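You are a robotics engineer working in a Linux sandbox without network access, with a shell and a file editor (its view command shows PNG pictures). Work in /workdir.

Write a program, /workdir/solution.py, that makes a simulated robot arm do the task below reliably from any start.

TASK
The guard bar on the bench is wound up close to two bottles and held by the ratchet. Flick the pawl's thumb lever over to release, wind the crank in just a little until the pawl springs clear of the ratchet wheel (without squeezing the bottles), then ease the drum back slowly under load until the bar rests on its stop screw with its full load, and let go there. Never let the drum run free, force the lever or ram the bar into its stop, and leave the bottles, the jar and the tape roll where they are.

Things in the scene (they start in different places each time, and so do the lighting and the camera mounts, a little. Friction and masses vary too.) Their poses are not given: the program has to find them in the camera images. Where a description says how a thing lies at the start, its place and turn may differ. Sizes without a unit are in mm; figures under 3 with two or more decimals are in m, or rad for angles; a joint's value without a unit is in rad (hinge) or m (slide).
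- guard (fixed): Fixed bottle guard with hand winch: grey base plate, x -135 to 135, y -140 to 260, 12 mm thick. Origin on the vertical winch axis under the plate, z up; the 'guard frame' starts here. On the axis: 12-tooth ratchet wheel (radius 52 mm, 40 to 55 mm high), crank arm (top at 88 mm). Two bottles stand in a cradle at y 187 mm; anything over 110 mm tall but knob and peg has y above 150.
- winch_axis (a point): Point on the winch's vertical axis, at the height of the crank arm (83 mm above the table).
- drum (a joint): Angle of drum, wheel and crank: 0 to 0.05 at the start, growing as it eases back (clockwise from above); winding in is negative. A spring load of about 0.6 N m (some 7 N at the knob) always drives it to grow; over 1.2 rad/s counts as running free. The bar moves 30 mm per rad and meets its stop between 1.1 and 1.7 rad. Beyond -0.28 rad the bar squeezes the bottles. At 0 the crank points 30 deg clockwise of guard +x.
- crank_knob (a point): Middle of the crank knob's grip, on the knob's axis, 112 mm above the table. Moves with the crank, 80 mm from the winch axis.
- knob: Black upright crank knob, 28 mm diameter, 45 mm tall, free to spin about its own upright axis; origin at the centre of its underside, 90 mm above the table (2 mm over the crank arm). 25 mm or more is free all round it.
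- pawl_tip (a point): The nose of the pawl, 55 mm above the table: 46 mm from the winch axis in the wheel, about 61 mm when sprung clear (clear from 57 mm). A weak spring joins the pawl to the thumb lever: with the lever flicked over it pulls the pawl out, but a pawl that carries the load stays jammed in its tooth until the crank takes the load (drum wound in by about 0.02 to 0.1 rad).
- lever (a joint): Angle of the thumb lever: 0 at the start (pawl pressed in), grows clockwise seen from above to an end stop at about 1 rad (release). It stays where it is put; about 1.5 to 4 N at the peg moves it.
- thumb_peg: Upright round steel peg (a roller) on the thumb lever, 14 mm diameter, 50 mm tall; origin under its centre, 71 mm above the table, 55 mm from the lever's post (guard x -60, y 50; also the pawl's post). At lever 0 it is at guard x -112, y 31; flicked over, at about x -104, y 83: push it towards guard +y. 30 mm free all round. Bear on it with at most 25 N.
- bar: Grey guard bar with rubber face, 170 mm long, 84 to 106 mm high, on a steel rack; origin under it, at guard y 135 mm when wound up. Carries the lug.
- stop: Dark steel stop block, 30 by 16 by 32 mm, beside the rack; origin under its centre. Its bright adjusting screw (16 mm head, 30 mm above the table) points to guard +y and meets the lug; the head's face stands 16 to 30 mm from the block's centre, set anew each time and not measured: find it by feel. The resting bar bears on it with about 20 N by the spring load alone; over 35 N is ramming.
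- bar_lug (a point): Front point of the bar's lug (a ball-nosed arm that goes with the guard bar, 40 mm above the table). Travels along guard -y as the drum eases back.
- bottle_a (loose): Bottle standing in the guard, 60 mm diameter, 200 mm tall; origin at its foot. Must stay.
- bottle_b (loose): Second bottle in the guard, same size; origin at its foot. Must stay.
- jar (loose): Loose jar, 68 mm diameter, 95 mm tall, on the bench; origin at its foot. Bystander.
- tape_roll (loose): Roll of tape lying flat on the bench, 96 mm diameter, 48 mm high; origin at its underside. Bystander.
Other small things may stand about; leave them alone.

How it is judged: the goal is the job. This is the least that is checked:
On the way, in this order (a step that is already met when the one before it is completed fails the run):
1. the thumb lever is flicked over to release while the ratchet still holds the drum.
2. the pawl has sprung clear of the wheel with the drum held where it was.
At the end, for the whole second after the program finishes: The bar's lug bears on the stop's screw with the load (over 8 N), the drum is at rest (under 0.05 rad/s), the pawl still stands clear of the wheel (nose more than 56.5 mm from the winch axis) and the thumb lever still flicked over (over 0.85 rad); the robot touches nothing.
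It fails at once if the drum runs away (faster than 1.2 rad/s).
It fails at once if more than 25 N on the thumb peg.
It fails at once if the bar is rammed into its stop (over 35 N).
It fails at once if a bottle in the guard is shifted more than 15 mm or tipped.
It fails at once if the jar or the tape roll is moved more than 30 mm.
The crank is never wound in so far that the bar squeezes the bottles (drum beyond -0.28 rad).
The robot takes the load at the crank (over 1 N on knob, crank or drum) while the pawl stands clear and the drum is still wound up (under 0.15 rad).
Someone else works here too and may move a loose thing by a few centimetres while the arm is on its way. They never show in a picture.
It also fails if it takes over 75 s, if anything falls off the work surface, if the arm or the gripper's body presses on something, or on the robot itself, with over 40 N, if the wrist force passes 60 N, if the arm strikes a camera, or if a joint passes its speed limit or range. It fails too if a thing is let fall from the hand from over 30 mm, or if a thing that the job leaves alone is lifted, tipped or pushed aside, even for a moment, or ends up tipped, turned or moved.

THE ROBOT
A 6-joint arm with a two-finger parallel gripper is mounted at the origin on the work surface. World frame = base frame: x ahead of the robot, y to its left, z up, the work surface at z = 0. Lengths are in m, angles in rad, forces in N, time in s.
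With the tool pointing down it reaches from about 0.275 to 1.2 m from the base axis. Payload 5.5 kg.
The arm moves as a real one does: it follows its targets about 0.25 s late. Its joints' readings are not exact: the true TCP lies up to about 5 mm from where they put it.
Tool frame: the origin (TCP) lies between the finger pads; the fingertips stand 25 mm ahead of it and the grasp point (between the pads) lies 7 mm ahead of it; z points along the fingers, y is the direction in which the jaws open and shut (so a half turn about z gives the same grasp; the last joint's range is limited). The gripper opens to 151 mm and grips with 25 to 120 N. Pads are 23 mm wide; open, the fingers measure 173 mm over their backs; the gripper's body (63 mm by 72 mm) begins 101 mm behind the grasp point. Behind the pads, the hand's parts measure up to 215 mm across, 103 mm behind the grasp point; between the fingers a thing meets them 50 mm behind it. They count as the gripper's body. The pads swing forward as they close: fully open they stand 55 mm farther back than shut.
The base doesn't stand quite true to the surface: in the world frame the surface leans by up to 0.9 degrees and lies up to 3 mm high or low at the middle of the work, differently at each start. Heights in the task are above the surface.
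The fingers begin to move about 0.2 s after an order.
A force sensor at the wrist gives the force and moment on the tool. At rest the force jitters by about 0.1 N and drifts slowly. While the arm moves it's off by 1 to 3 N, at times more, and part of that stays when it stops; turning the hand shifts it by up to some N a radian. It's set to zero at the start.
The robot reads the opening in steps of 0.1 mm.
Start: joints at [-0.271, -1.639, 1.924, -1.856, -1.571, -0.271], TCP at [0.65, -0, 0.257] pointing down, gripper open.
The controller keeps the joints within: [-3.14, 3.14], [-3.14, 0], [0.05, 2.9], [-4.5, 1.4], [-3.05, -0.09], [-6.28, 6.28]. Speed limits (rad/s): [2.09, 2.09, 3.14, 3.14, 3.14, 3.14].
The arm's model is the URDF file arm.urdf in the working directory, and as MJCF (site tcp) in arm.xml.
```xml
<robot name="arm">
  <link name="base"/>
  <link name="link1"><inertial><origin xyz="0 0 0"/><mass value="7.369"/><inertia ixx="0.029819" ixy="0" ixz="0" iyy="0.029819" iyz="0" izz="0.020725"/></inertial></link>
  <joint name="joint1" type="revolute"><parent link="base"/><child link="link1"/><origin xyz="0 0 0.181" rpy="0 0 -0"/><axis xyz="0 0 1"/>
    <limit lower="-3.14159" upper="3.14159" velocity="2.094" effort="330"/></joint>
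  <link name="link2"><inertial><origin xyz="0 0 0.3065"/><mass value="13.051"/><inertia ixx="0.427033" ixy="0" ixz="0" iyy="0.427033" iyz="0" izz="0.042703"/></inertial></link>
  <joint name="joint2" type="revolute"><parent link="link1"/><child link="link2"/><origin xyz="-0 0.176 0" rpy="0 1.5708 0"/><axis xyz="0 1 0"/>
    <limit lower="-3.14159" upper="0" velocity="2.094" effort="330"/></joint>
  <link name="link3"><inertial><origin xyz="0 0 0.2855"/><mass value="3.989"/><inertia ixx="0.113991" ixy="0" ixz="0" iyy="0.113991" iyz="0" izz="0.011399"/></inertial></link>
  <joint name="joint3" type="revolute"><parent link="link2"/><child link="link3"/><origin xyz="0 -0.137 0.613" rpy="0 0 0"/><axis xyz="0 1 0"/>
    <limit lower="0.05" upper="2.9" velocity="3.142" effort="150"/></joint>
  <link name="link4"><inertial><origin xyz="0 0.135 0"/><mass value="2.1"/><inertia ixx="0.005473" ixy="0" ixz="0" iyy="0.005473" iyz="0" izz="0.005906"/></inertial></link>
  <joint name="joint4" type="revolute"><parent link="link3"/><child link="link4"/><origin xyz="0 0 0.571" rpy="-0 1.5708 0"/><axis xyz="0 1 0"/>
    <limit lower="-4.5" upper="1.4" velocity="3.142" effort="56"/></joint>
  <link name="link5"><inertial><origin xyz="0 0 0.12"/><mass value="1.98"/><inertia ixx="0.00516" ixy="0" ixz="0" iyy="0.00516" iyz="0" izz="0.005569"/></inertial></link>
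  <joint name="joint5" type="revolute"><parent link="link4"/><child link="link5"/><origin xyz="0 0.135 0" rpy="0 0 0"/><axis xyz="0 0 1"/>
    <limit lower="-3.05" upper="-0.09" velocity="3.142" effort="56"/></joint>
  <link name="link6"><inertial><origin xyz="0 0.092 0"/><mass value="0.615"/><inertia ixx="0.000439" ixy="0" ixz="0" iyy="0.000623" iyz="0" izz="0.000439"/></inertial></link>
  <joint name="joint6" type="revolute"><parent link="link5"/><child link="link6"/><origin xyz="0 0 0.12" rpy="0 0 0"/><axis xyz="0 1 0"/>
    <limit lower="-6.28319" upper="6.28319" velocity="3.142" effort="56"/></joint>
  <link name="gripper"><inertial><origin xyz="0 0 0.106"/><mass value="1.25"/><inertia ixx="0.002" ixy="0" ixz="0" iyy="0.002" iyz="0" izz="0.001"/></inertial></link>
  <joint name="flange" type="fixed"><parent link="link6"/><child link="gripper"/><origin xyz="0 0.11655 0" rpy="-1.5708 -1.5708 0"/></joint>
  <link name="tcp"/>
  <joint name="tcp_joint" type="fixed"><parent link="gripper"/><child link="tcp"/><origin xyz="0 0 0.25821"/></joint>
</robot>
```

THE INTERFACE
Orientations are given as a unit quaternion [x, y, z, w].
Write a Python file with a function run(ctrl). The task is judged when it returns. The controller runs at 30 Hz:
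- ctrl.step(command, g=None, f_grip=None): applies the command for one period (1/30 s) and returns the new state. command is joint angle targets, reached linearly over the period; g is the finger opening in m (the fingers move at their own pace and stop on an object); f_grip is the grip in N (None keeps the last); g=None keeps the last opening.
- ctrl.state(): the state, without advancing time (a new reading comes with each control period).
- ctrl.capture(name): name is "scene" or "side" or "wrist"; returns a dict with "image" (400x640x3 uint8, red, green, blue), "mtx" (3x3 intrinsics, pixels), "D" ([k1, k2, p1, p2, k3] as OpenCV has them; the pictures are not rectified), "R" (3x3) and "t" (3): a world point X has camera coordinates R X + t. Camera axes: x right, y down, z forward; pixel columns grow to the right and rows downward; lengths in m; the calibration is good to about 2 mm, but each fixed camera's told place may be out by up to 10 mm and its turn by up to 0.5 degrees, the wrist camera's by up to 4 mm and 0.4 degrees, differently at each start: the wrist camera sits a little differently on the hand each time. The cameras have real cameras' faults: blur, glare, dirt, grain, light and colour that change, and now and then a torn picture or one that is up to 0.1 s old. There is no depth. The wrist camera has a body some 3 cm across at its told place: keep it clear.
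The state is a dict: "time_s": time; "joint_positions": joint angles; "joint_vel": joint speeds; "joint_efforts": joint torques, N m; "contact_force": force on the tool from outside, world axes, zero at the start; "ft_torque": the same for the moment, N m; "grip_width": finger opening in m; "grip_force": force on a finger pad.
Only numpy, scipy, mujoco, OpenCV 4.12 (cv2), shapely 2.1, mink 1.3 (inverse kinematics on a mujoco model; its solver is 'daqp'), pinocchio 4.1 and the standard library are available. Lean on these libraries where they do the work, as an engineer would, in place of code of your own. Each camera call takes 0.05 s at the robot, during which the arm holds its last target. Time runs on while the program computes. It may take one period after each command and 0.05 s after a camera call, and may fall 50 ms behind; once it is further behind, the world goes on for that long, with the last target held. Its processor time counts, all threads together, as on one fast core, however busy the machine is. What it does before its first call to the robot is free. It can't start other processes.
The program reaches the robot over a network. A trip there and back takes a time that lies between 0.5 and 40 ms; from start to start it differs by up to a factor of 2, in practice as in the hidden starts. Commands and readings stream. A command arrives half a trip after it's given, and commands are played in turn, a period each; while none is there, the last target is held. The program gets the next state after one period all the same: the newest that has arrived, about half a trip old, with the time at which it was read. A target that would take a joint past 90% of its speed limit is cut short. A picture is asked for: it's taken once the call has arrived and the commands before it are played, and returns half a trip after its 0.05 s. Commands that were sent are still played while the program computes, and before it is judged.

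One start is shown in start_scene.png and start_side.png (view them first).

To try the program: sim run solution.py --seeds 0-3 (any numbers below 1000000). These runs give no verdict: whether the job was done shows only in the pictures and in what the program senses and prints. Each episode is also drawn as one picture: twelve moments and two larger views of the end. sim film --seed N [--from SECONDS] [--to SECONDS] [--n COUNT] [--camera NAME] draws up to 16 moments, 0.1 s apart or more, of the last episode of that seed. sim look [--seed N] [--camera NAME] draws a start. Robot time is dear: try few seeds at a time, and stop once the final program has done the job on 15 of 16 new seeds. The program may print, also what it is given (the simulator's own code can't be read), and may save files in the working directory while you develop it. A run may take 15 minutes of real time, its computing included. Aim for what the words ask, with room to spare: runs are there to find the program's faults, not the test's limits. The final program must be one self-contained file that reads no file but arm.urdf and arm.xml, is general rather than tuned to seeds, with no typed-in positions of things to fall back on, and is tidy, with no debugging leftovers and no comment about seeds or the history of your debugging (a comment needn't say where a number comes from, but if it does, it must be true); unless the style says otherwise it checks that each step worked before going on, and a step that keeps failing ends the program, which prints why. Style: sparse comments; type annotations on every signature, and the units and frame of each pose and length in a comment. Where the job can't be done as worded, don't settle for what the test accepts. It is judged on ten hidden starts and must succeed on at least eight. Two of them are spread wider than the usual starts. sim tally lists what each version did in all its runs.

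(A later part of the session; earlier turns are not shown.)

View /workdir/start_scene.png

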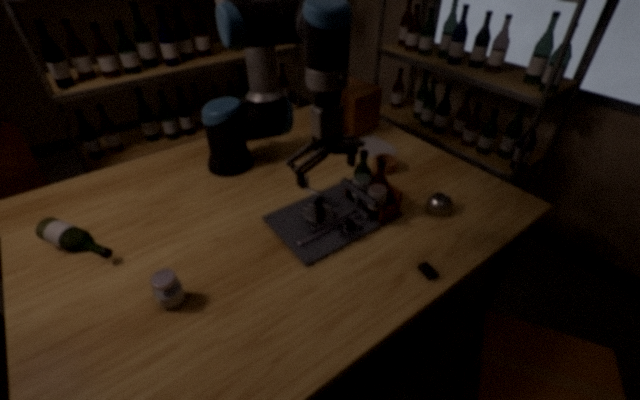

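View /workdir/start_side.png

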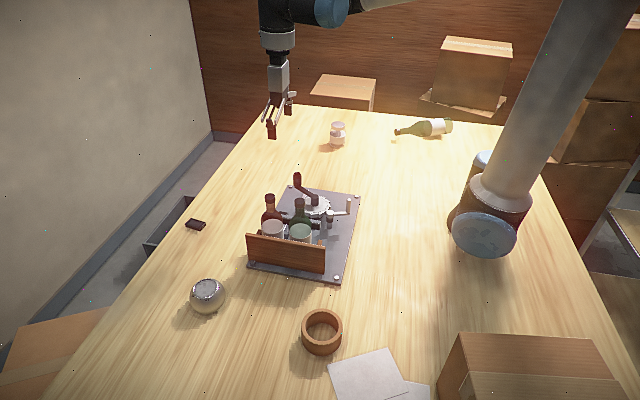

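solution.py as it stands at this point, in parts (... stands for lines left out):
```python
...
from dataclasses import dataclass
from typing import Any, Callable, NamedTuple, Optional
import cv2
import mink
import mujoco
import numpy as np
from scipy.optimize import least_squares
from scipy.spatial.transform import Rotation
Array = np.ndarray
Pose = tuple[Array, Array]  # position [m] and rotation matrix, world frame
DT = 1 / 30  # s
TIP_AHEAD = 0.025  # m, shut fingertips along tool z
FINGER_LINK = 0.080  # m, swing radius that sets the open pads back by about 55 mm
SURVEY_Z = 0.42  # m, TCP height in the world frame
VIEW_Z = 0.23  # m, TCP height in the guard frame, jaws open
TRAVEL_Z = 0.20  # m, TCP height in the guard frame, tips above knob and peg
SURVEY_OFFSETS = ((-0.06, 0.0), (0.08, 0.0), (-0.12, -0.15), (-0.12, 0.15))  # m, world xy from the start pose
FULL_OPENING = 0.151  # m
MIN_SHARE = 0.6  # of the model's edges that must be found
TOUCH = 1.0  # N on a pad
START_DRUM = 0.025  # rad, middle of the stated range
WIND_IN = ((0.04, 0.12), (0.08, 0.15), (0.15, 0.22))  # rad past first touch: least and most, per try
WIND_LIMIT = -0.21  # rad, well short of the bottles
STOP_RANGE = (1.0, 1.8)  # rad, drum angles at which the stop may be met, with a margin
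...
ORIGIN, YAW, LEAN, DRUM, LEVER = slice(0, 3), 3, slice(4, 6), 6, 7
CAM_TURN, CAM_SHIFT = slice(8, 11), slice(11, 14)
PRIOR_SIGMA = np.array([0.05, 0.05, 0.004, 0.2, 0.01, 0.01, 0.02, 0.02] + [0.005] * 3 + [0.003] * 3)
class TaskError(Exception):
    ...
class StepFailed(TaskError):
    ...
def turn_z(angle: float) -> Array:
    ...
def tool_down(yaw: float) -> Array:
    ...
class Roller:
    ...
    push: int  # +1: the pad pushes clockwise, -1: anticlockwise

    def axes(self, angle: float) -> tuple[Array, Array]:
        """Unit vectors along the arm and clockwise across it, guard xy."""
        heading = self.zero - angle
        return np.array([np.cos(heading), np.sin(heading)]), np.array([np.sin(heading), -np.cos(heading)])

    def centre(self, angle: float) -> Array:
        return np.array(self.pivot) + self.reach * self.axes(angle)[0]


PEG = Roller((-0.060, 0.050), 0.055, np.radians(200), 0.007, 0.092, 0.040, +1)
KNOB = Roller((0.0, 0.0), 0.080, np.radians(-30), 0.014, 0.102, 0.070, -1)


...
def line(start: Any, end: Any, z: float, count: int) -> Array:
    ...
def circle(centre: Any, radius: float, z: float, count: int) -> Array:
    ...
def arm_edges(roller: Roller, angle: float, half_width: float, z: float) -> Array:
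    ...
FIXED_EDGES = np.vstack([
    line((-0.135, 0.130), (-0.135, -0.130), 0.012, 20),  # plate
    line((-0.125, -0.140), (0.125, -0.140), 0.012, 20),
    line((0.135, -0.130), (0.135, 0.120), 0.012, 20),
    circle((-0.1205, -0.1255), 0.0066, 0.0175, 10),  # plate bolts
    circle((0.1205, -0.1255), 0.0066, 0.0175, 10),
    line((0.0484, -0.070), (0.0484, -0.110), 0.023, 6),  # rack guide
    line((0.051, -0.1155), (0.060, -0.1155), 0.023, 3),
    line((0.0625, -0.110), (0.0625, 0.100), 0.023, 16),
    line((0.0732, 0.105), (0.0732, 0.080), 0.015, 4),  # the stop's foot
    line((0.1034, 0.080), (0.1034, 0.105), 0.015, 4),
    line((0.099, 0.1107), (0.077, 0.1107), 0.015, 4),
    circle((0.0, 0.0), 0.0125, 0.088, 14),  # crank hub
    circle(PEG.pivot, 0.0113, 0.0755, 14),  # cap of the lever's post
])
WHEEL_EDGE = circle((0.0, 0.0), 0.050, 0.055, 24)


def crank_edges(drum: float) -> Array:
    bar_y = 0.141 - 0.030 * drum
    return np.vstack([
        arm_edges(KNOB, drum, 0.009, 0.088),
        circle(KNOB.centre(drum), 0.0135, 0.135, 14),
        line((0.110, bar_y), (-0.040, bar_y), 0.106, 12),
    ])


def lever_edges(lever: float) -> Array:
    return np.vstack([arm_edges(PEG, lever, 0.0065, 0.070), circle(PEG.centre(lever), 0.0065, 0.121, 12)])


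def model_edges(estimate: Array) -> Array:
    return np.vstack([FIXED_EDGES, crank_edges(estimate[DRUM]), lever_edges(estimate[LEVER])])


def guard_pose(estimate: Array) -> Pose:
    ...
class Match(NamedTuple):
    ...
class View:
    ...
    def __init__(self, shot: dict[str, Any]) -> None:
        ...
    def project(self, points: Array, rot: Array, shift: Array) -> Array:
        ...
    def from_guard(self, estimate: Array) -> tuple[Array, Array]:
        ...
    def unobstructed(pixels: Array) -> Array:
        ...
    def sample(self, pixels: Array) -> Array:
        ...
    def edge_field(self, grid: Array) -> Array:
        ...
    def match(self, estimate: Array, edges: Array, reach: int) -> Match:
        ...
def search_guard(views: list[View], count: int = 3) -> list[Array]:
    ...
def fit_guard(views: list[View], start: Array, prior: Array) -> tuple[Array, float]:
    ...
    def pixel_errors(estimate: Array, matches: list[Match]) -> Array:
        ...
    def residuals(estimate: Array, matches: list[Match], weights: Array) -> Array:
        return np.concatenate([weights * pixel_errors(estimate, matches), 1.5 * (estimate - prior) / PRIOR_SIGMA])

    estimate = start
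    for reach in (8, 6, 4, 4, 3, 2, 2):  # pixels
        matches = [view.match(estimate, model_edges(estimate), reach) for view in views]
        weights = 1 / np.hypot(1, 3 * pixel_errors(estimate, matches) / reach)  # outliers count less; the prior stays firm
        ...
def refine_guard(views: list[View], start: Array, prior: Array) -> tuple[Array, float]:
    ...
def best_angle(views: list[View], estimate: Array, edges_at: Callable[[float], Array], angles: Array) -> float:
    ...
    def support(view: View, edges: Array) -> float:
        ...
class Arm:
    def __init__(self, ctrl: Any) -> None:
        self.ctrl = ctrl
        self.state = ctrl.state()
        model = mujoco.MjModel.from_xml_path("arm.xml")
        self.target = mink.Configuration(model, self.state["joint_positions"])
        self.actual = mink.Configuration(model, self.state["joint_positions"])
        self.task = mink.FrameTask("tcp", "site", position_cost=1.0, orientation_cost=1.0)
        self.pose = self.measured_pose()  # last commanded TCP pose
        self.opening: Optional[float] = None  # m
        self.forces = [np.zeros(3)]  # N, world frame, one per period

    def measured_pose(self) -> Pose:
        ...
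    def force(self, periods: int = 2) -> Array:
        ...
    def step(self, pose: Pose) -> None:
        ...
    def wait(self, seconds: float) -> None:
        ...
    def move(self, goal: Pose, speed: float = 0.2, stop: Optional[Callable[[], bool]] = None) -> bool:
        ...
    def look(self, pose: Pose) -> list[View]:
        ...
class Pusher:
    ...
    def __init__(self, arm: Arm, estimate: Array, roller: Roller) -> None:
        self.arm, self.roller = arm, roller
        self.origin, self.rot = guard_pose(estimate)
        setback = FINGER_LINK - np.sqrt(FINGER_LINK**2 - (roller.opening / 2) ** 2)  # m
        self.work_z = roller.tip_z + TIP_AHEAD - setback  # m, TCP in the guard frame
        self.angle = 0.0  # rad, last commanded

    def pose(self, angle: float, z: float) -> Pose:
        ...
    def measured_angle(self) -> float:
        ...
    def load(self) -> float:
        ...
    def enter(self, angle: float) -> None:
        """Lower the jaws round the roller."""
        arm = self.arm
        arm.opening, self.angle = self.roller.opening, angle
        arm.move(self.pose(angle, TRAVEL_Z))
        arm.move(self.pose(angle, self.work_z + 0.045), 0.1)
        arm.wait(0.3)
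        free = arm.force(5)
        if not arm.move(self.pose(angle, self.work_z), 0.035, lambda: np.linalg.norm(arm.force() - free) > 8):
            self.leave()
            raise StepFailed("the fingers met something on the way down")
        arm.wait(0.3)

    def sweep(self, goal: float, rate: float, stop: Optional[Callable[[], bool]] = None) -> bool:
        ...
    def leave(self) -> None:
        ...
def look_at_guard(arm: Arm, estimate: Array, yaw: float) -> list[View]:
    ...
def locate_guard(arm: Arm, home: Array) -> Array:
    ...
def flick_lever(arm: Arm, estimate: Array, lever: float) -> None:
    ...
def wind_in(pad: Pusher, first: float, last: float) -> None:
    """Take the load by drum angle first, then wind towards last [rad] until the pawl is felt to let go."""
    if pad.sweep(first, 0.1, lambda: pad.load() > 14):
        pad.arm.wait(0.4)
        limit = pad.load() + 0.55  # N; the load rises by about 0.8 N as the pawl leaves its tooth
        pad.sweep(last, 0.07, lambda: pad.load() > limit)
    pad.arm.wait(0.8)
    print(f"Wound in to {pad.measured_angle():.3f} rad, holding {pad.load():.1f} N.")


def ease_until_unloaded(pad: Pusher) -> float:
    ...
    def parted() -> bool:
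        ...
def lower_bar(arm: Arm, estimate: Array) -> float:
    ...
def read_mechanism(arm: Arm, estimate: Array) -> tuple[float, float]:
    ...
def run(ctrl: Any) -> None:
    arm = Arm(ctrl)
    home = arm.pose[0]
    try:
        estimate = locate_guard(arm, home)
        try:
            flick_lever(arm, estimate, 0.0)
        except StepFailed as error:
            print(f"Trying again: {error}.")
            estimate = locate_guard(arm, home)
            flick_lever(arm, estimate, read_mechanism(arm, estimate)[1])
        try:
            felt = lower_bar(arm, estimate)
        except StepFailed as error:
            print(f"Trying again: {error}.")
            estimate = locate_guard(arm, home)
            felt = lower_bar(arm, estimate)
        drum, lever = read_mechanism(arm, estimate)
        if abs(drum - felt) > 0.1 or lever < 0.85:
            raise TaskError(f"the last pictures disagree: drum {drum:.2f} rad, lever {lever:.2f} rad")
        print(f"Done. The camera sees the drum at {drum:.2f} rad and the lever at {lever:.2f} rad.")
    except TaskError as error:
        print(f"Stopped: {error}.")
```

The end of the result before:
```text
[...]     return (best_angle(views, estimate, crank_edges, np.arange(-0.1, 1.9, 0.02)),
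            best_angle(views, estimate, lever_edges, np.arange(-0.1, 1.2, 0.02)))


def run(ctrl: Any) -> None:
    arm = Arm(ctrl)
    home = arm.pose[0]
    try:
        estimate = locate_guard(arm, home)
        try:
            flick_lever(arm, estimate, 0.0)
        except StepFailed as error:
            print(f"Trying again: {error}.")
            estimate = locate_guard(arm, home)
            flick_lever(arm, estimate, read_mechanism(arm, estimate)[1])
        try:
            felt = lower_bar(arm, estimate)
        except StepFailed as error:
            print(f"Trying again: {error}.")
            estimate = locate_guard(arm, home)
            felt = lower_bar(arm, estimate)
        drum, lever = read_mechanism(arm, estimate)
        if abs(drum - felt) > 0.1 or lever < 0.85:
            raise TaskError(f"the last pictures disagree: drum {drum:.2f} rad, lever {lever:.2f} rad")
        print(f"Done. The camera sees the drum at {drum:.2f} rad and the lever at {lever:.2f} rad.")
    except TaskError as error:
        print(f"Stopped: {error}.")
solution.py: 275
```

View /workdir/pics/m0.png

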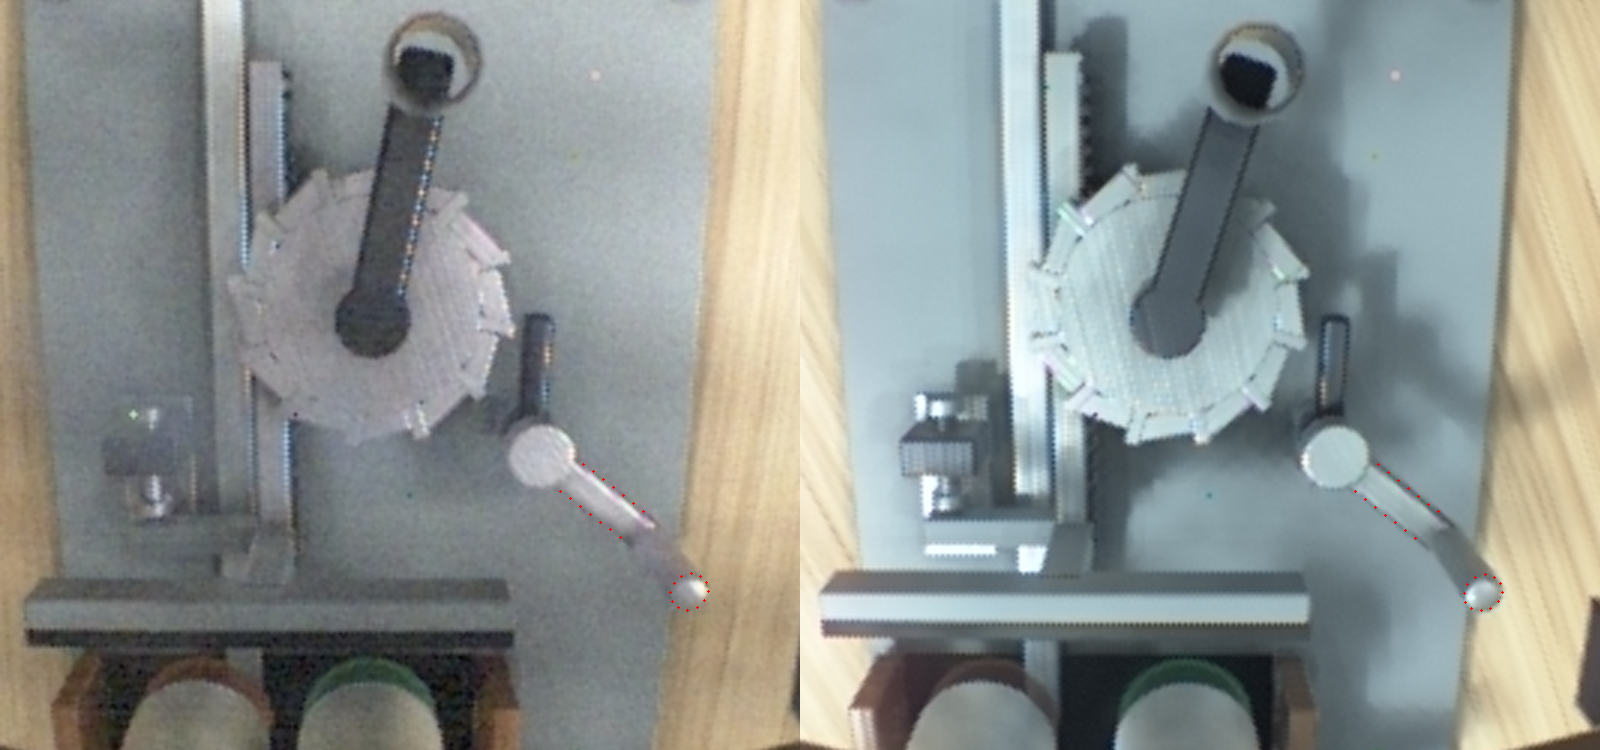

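```bash
cd /workdir; python - <<'E'
s=open('solution.py').read()
for a,b in [
("  # outliers count less; the prior stays firm","  # outliers count less"),
('''    def centre(self, angle: float) -> Array:
''','''    def centre(self, angle: float) -> Array:
        """The roller's axis [m, guard xy]."""
'''),
('''def crank_edges(drum: float) -> Array:
''','''def crank_edges(drum: float) -> Array:
    """Crank arm, knob and bar [m, guard frame]."""
'''),
('''def lever_edges(lever: float) -> Array:
''','''def lever_edges(lever: float) -> Array:
    """Lever arm and peg [m, guard frame]."""
'''),
("WHEEL_EDGE = circle((0.0, 0.0), 0.050, 0.055, 24)","WHEEL_EDGE = circle((0.0, 0.0), 0.050, 0.055, 24)  # m, guard frame"),
("# last commanded TCP pose","# last commanded TCP pose [m, world frame]"),
('''"""Lower the jaws round the roller."""''','''"""Lower the jaws round the roller, the pad at angle [rad]."""'''),
("self.pose(angle, self.work_z + 0.045), 0.1)","self.pose(angle, self.work_z + 0.045), 0.1)  # m, guard frame; tips just above the roller"),
("self.origin, self.rot = guard_pose(estimate)","self.origin, self.rot = guard_pose(estimate)  # m, world frame"),
("home = arm.pose[0]","home = arm.pose[0]  # m, world frame"),
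("Take the load by drum angle first, then wind towards last [rad] until","Wind to first [rad] to take the load, then on towards last [rad] until"),
]:
    assert a in s,a; s=s.replace(a,b)
open('solution.py','w').write(s)
E
awk 'length>120{print FNR}' solution.py; sim run solution.py --seeds 100-107
```

```text
seed 100: ran (42.53 s, 1.76 s of it while the program computed)
  peaks (forces smoothed over 0.04 s; joint_speed as a share of its limit): {'wrist_N': 9.64, 'joint_speed': 0.58}
  printed:
    Guard at [ 0.575  0.066 -0.001] m, yaw 0.03 rad; 95% of edges fit.
    Lever on its end stop at 1.04 rad.
    Knob met at 0.014 rad, seen at 0.021 rad.
    Wound in to -0.063 rad, holding 8.3 N.
    The stop took the load at 1.28 rad.
    Done. The camera sees the drum at 1.28 rad and the lever at 0.96 rad.
seed 101: ran (42.86 s, 1.76 s of it while the program computed)
  peaks (forces smoothed over 0.04 s; joint_speed as a share of its limit): {'wrist_N': 8.41, 'joint_speed': 0.57}
  printed:
    Guard at [ 0.563  0.029 -0.   ] m, yaw 0.49 rad; 94% of edges fit.
    Lever on its end stop at 1.06 rad.
    Knob met at 0.016 rad, seen at 0.019 rad.
    Wound in to -0.058 rad, holding 8.3 N.
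    The stop took the load at 1.34 rad.
    Done. The camera sees the drum at 1.32 rad and the lever at 1.02 rad.
seed 102: ran (43.33 s, 1.68 s of it while the program computed)
  peaks (forces smoothed over 0.04 s; joint_speed as a share of its limit): {'wrist_N': 9.22, 'joint_speed': 0.57}
  printed:
    Guard at [ 0.583 -0.009 -0.004] m, yaw 0.24 rad; 93% of edges fit.
    Lever on its end stop at 1.06 rad.
    Knob met at 0.018 rad, seen at 0.021 rad.
    Wound in to -0.058 rad, holding 8.3 N.
    The stop took the load at 1.37 rad.
    Done. The camera sees the drum at 1.36 rad and the lever at 1.00 rad.
seed 103: ran (41.94 s, 1.73 s of it while the program computed)
  peaks (forces smoothed over 0.04 s; joint_speed as a share of its limit): {'wrist_N': 8.36, 'joint_speed': 0.57}
  printed:
    Guard at [ 0.523 -0.157 -0.002] m, yaw 0.08 rad; 95% of edges fit.
    Lever on its end stop at 1.04 rad.
    Knob met at 0.012 rad, seen at 0.022 rad.
    Wound in to -0.064 rad, holding 8.3 N.
    The stop took the load at 1.21 rad.
    Done. The camera sees the drum at 1.20 rad and the lever at 1.02 rad.
seed 104: ran (42.78 s, 1.77 s of it while the program computed)
  peaks (forces smoothed over 0.04 s; joint_speed as a share of its limit): {'wrist_N': 10.5, 'joint_speed': 0.56}
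  printed:
    Guard at [ 0.529 -0.012 -0.001] m, yaw -0.13 rad; 93% of edges fit.
    Lever on its end stop at 1.06 rad.
    Knob met at 0.015 rad, seen at 0.018 rad.
    Wound in to -0.060 rad, holding 8.3 N.
    The stop took the load at 1.27 rad.
    Done. The camera sees the drum at 1.26 rad and the lever at 1.02 rad.
seed 105: ran (43.88 s, 1.73 s of it while the program computed)
  peaks (forces smoothed over 0.04 s; joint_speed as a share of its limit): {'wrist_N': 10.97, 'joint_speed': 0.58}
  printed:
    Guard at [0.539 0.021 0.001] m, yaw -0.26 rad; 93% of edges fit.
    Lever on its end stop at 1.07 rad.
    Knob met at 0.026 rad, seen at 0.026 rad.
    Wound in to -0.049 rad, holding 8.3 N.
    The stop took the load at 1.37 rad.
    Done. The camera sees the drum at 1.36 rad and the lever at 0.98 rad.
seed 106: ran (43.44 s, 1.79 s of it while the program computed)
  peaks (forces smoothed over 0.04 s; joint_speed as a share of its limit): {'wrist_N': 8.48, 'joint_speed': 0.57}
  printed:
    Guard at [ 0.533 -0.142 -0.001] m, yaw 0.29 rad; 92% of edges fit.
    Lever on its end stop at 1.04 rad.
    Knob met at 0.013 rad, seen at 0.024 rad.
    Wound in to -0.063 rad, holding 8.3 N.
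    The stop took the load at 1.40 rad.
    Done. The camera sees the drum at 1.38 rad and the lever at 1.00 rad.
seed 107: ran (44.92 s, 1.77 s of it while the program computed)
  peaks (forces smoothed over 0.04 s; joint_speed as a share of its limit): {'wrist_N': 8.54, 'joint_speed': 0.57}
  printed:
    Guard at [ 0.546  0.024 -0.001] m, yaw 0.61 rad; 93% of edges fit.
    Lever on its end stop at 1.05 rad.
    Knob met at 0.016 rad, seen at 0.020 rad.
    Wound in to -0.058 rad, holding 8.3 N.
    The stop took the load at 1.59 rad.
    Done. The camera sees the drum at 1.58 rad and the lever at 1.04 rad.
seed 100 drawn, picture: /workdir/pics/film_25_100.png
seed 101 drawn, picture: /workdir/pics/film_25_101.png
seed 102 drawn, picture: /workdir/pics/film_25_102.png
seed 103 drawn, picture: /workdir/pics/film_25_103.png
seed 104 drawn, picture: /workdir/pics/film_25_104.png
seed 105 drawn, picture: /workdir/pics/film_25_105.png
seed 106 drawn, picture: /workdir/pics/film_25_106.png
seed 107 drawn, picture: /workdir/pics/film_25_107.png
8 run
```

```bash
cd /workdir; sim run solution.py --seeds 108-115 | grep -v drawn; sim tally; python - <<'E'
import glob,cv2,numpy as np
F=[glob.glob(f'pics/film_*_{s}.png')[0] for s in range(100,116)]
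I=[cv2.imread(f) for f in F]
g=lambda L,c:np.vstack([np.hstack(L[i:i+c]) for i in range(0,len(L),c)])
cv2.imwrite('pics/ends.png',g([cv2.resize(i[745:985,190:430],None,fx=2,fy=2,interpolation=cv2.INTER_CUBIC) for i in I],4))
cv2.imwrite('pics/startend.png',g([np.hstack([i[50:225,0:300],i[500:675,900:1200]]) for i in I][:16],2))
E
```

View /workdir/pics/ends.png

View /workdir/pics/startend.png

```text
seed 108: ran (42.73 s, 1.7 s of it while the program computed)
  peaks (forces smoothed over 0.04 s; joint_speed as a share of its limit): {'wrist_N': 10.03, 'joint_speed': 0.57}
  printed:
    Guard at [ 0.549  0.066 -0.   ] m, yaw -0.09 rad; 92% of edges fit.
    Lever on its end stop at 1.04 rad.
    Knob met at 0.018 rad, seen at 0.023 rad.
    Wound in to -0.057 rad, holding 8.3 N.
    The stop took the load at 1.31 rad.
    Done. The camera sees the drum at 1.30 rad and the lever at 0.96 rad.
seed 109: ran (43.63 s, 1.8 s of it while the program computed)
  peaks (forces smoothed over 0.04 s; joint_speed as a share of its limit): {'wrist_N': 9.35, 'joint_speed': 0.62}
  printed:
    Guard at [0.548 0.124 0.001] m, yaw 0.20 rad; 92% of edges fit.
    Lever on its end stop at 1.04 rad.
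    Knob met at 0.011 rad, seen at 0.020 rad.
    Wound in to -0.064 rad, holding 8.3 N.
    The stop took the load at 1.43 rad.
    Done. The camera sees the drum at 1.42 rad and the lever at 0.98 rad.
seed 110: ran (42.74 s, 1.81 s of it while the program computed)
  peaks (forces smoothed over 0.04 s; joint_speed as a share of its limit): {'wrist_N': 8.53, 'joint_speed': 0.57}
  printed:
    Guard at [0.632 0.037 0.002] m, yaw 0.29 rad; 91% of edges fit.
    Lever on its end stop at 1.05 rad.
    Knob met at 0.016 rad, seen at 0.018 rad.
    Wound in to -0.062 rad, holding 8.3 N.
    The stop took the load at 1.31 rad.
    Done. The camera sees the drum at 1.30 rad and the lever at 0.96 rad.
seed 111: ran (42.62 s, 1.8 s of it while the program computed)
  peaks (forces smoothed over 0.04 s; joint_speed as a share of its limit): {'wrist_N': 8.55, 'joint_speed': 0.57}
  printed:
    Guard at [0.578 0.017 0.002] m, yaw 0.65 rad; 95% of edges fit.
    Lever on its end stop at 1.05 rad.
    Knob met at 0.019 rad, seen at 0.021 rad.
    Wound in to -0.057 rad, holding 8.3 N.
    The stop took the load at 1.29 rad.
    Done. The camera sees the drum at 1.28 rad and the lever at 1.02 rad.
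seed 112: ran (42.39 s, 1.68 s of it while the program computed)
  peaks (forces smoothed over 0.04 s; joint_speed as a share of its limit): {'wrist_N': 10.21, 'joint_speed': 0.6}
  printed:
    Guard at [ 0.554  0.026 -0.001] m, yaw -0.40 rad; 92% of edges fit.
    Lever on its end stop at 1.06 rad.
    Knob met at 0.022 rad, seen at 0.021 rad.
    Wound in to -0.054 rad, holding 8.3 N.
    The stop took the load at 1.19 rad.
    Done. The camera sees the drum at 1.18 rad and the lever at 1.00 rad.
seed 113: ran (44.31 s, 1.65 s of it while the program computed)
  peaks (forces smoothed over 0.04 s; joint_speed as a share of its limit): {'wrist_N': 8.57, 'joint_speed': 0.56}
  printed:
    Guard at [ 0.612 -0.091  0.   ] m, yaw 0.48 rad; 95% of edges fit.
    Lever on its end stop at 1.04 rad.
    Knob met at 0.013 rad, seen at 0.021 rad.
    Wound in to -0.063 rad, holding 8.3 N.
    The stop took the load at 1.54 rad.
    Done. The camera sees the drum at 1.52 rad and the lever at 1.02 rad.
seed 114: ran (42.17 s, 1.68 s of it while the program computed)
  peaks (forces smoothed over 0.04 s; joint_speed as a share of its limit): {'wrist_N': 9.83, 'joint_speed': 0.56}
  printed:
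    Guard at [ 0.56  -0.214 -0.001] m, yaw -0.36 rad; 94% of edges fit.
    Lever on its end stop at 1.05 rad.
    Knob met at 0.018 rad, seen at 0.025 rad.
    Wound in to -0.056 rad, holding 8.3 N.
    The stop took the load at 1.20 rad.
    Done. The camera sees the drum at 1.20 rad and the lever at 1.00 rad.
seed 115: ran (42.2 s, 1.72 s of it while the program computed)
  peaks (forces smoothed over 0.04 s; joint_speed as a share of its limit): {'wrist_N': 9.77, 'joint_speed': 0.57}
  printed:
    Guard at [ 0.553  0.027 -0.003] m, yaw 0.09 rad; 94% of edges fit.
    Lever on its end stop at 1.04 rad.
    Knob met at 0.013 rad, seen at 0.021 rad.
    Wound in to -0.064 rad, holding 8.3 N.
    The stop took the load at 1.23 rad.
    Done. The camera sees the drum at 1.22 rad and the lever at 0.98 rad.
8 run
version 1, probe.py: 1 runs, on seeds 0; peak wrist force 0 N, highest fall 0 mm, largest shift of a thing to be left alone 0 mm
version 2, probe.py: 6 runs, on seeds 0-5; peak wrist force 1 N, highest fall 0 mm, largest shift of a thing to be left alone 0 mm
version 3, dev.py: 1 runs, on seeds 0; peak wrist force 13 N, highest fall 0 mm, largest shift of a thing to be left alone 0 mm
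version 4, dev.py: 4 runs, on seeds 1-4; peak wrist force 11 N, highest fall 0 mm, largest shift of a thing to be left alone 0 mm
version 5, dev.py: 4 runs, on seeds 2,5-7; peak wrist force 11 N, highest fall 0 mm, largest shift of a thing to be left alone 0 mm
version 6, faults.py: 1 runs, on seeds 8; peak wrist force 8 N, highest fall 0 mm, largest shift of a thing to be left alone 0 mm
version 7, solution.py as it stands: 16 runs, on seeds 100-115; peak wrist force 11 N, highest fall 0 mm, largest shift of a thing to be left alone 0 mm
```

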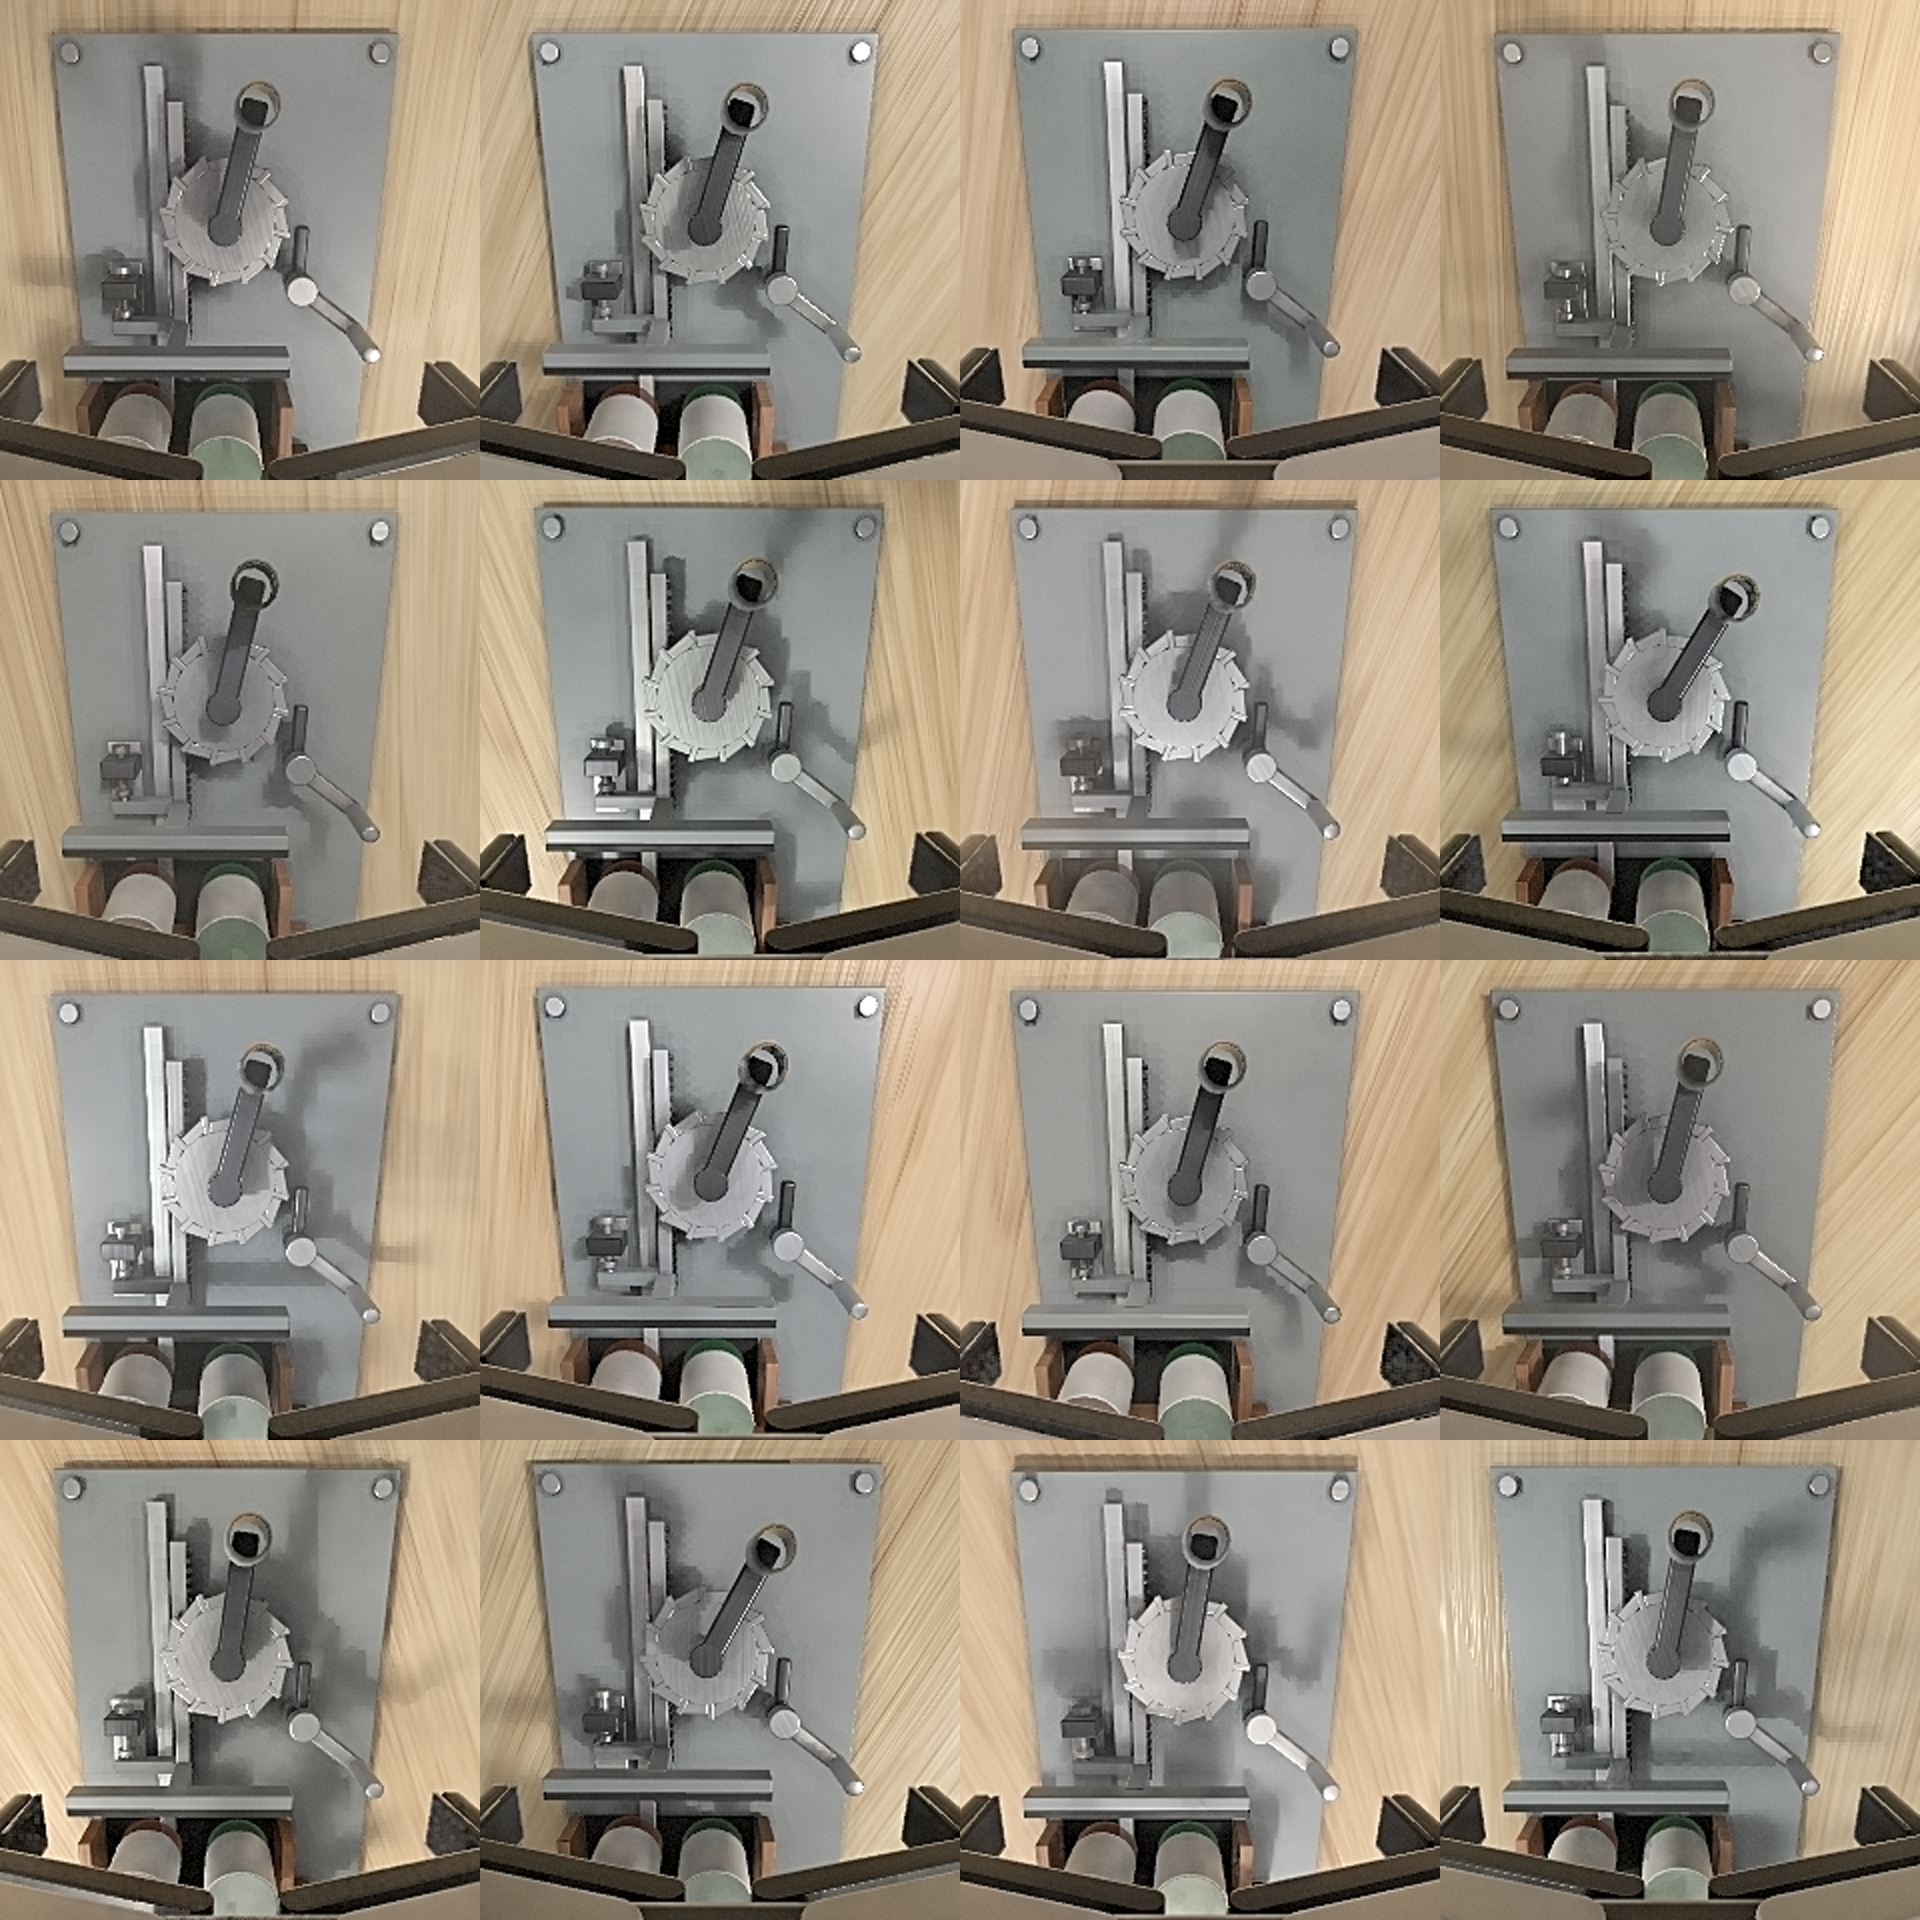

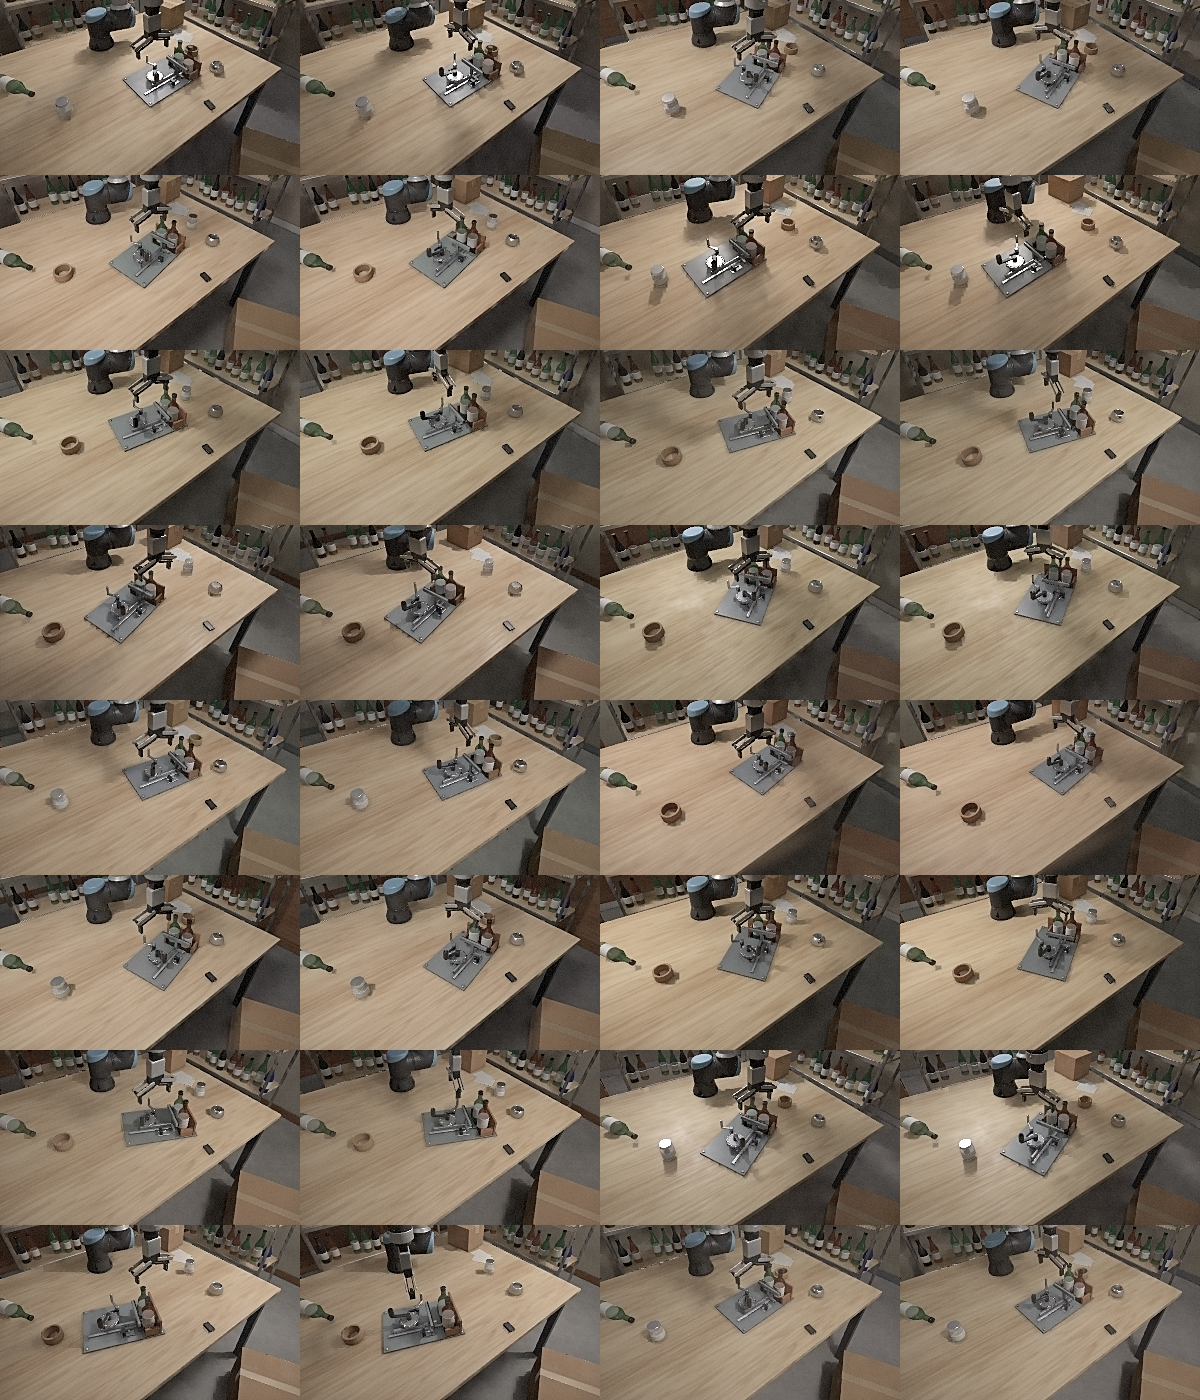

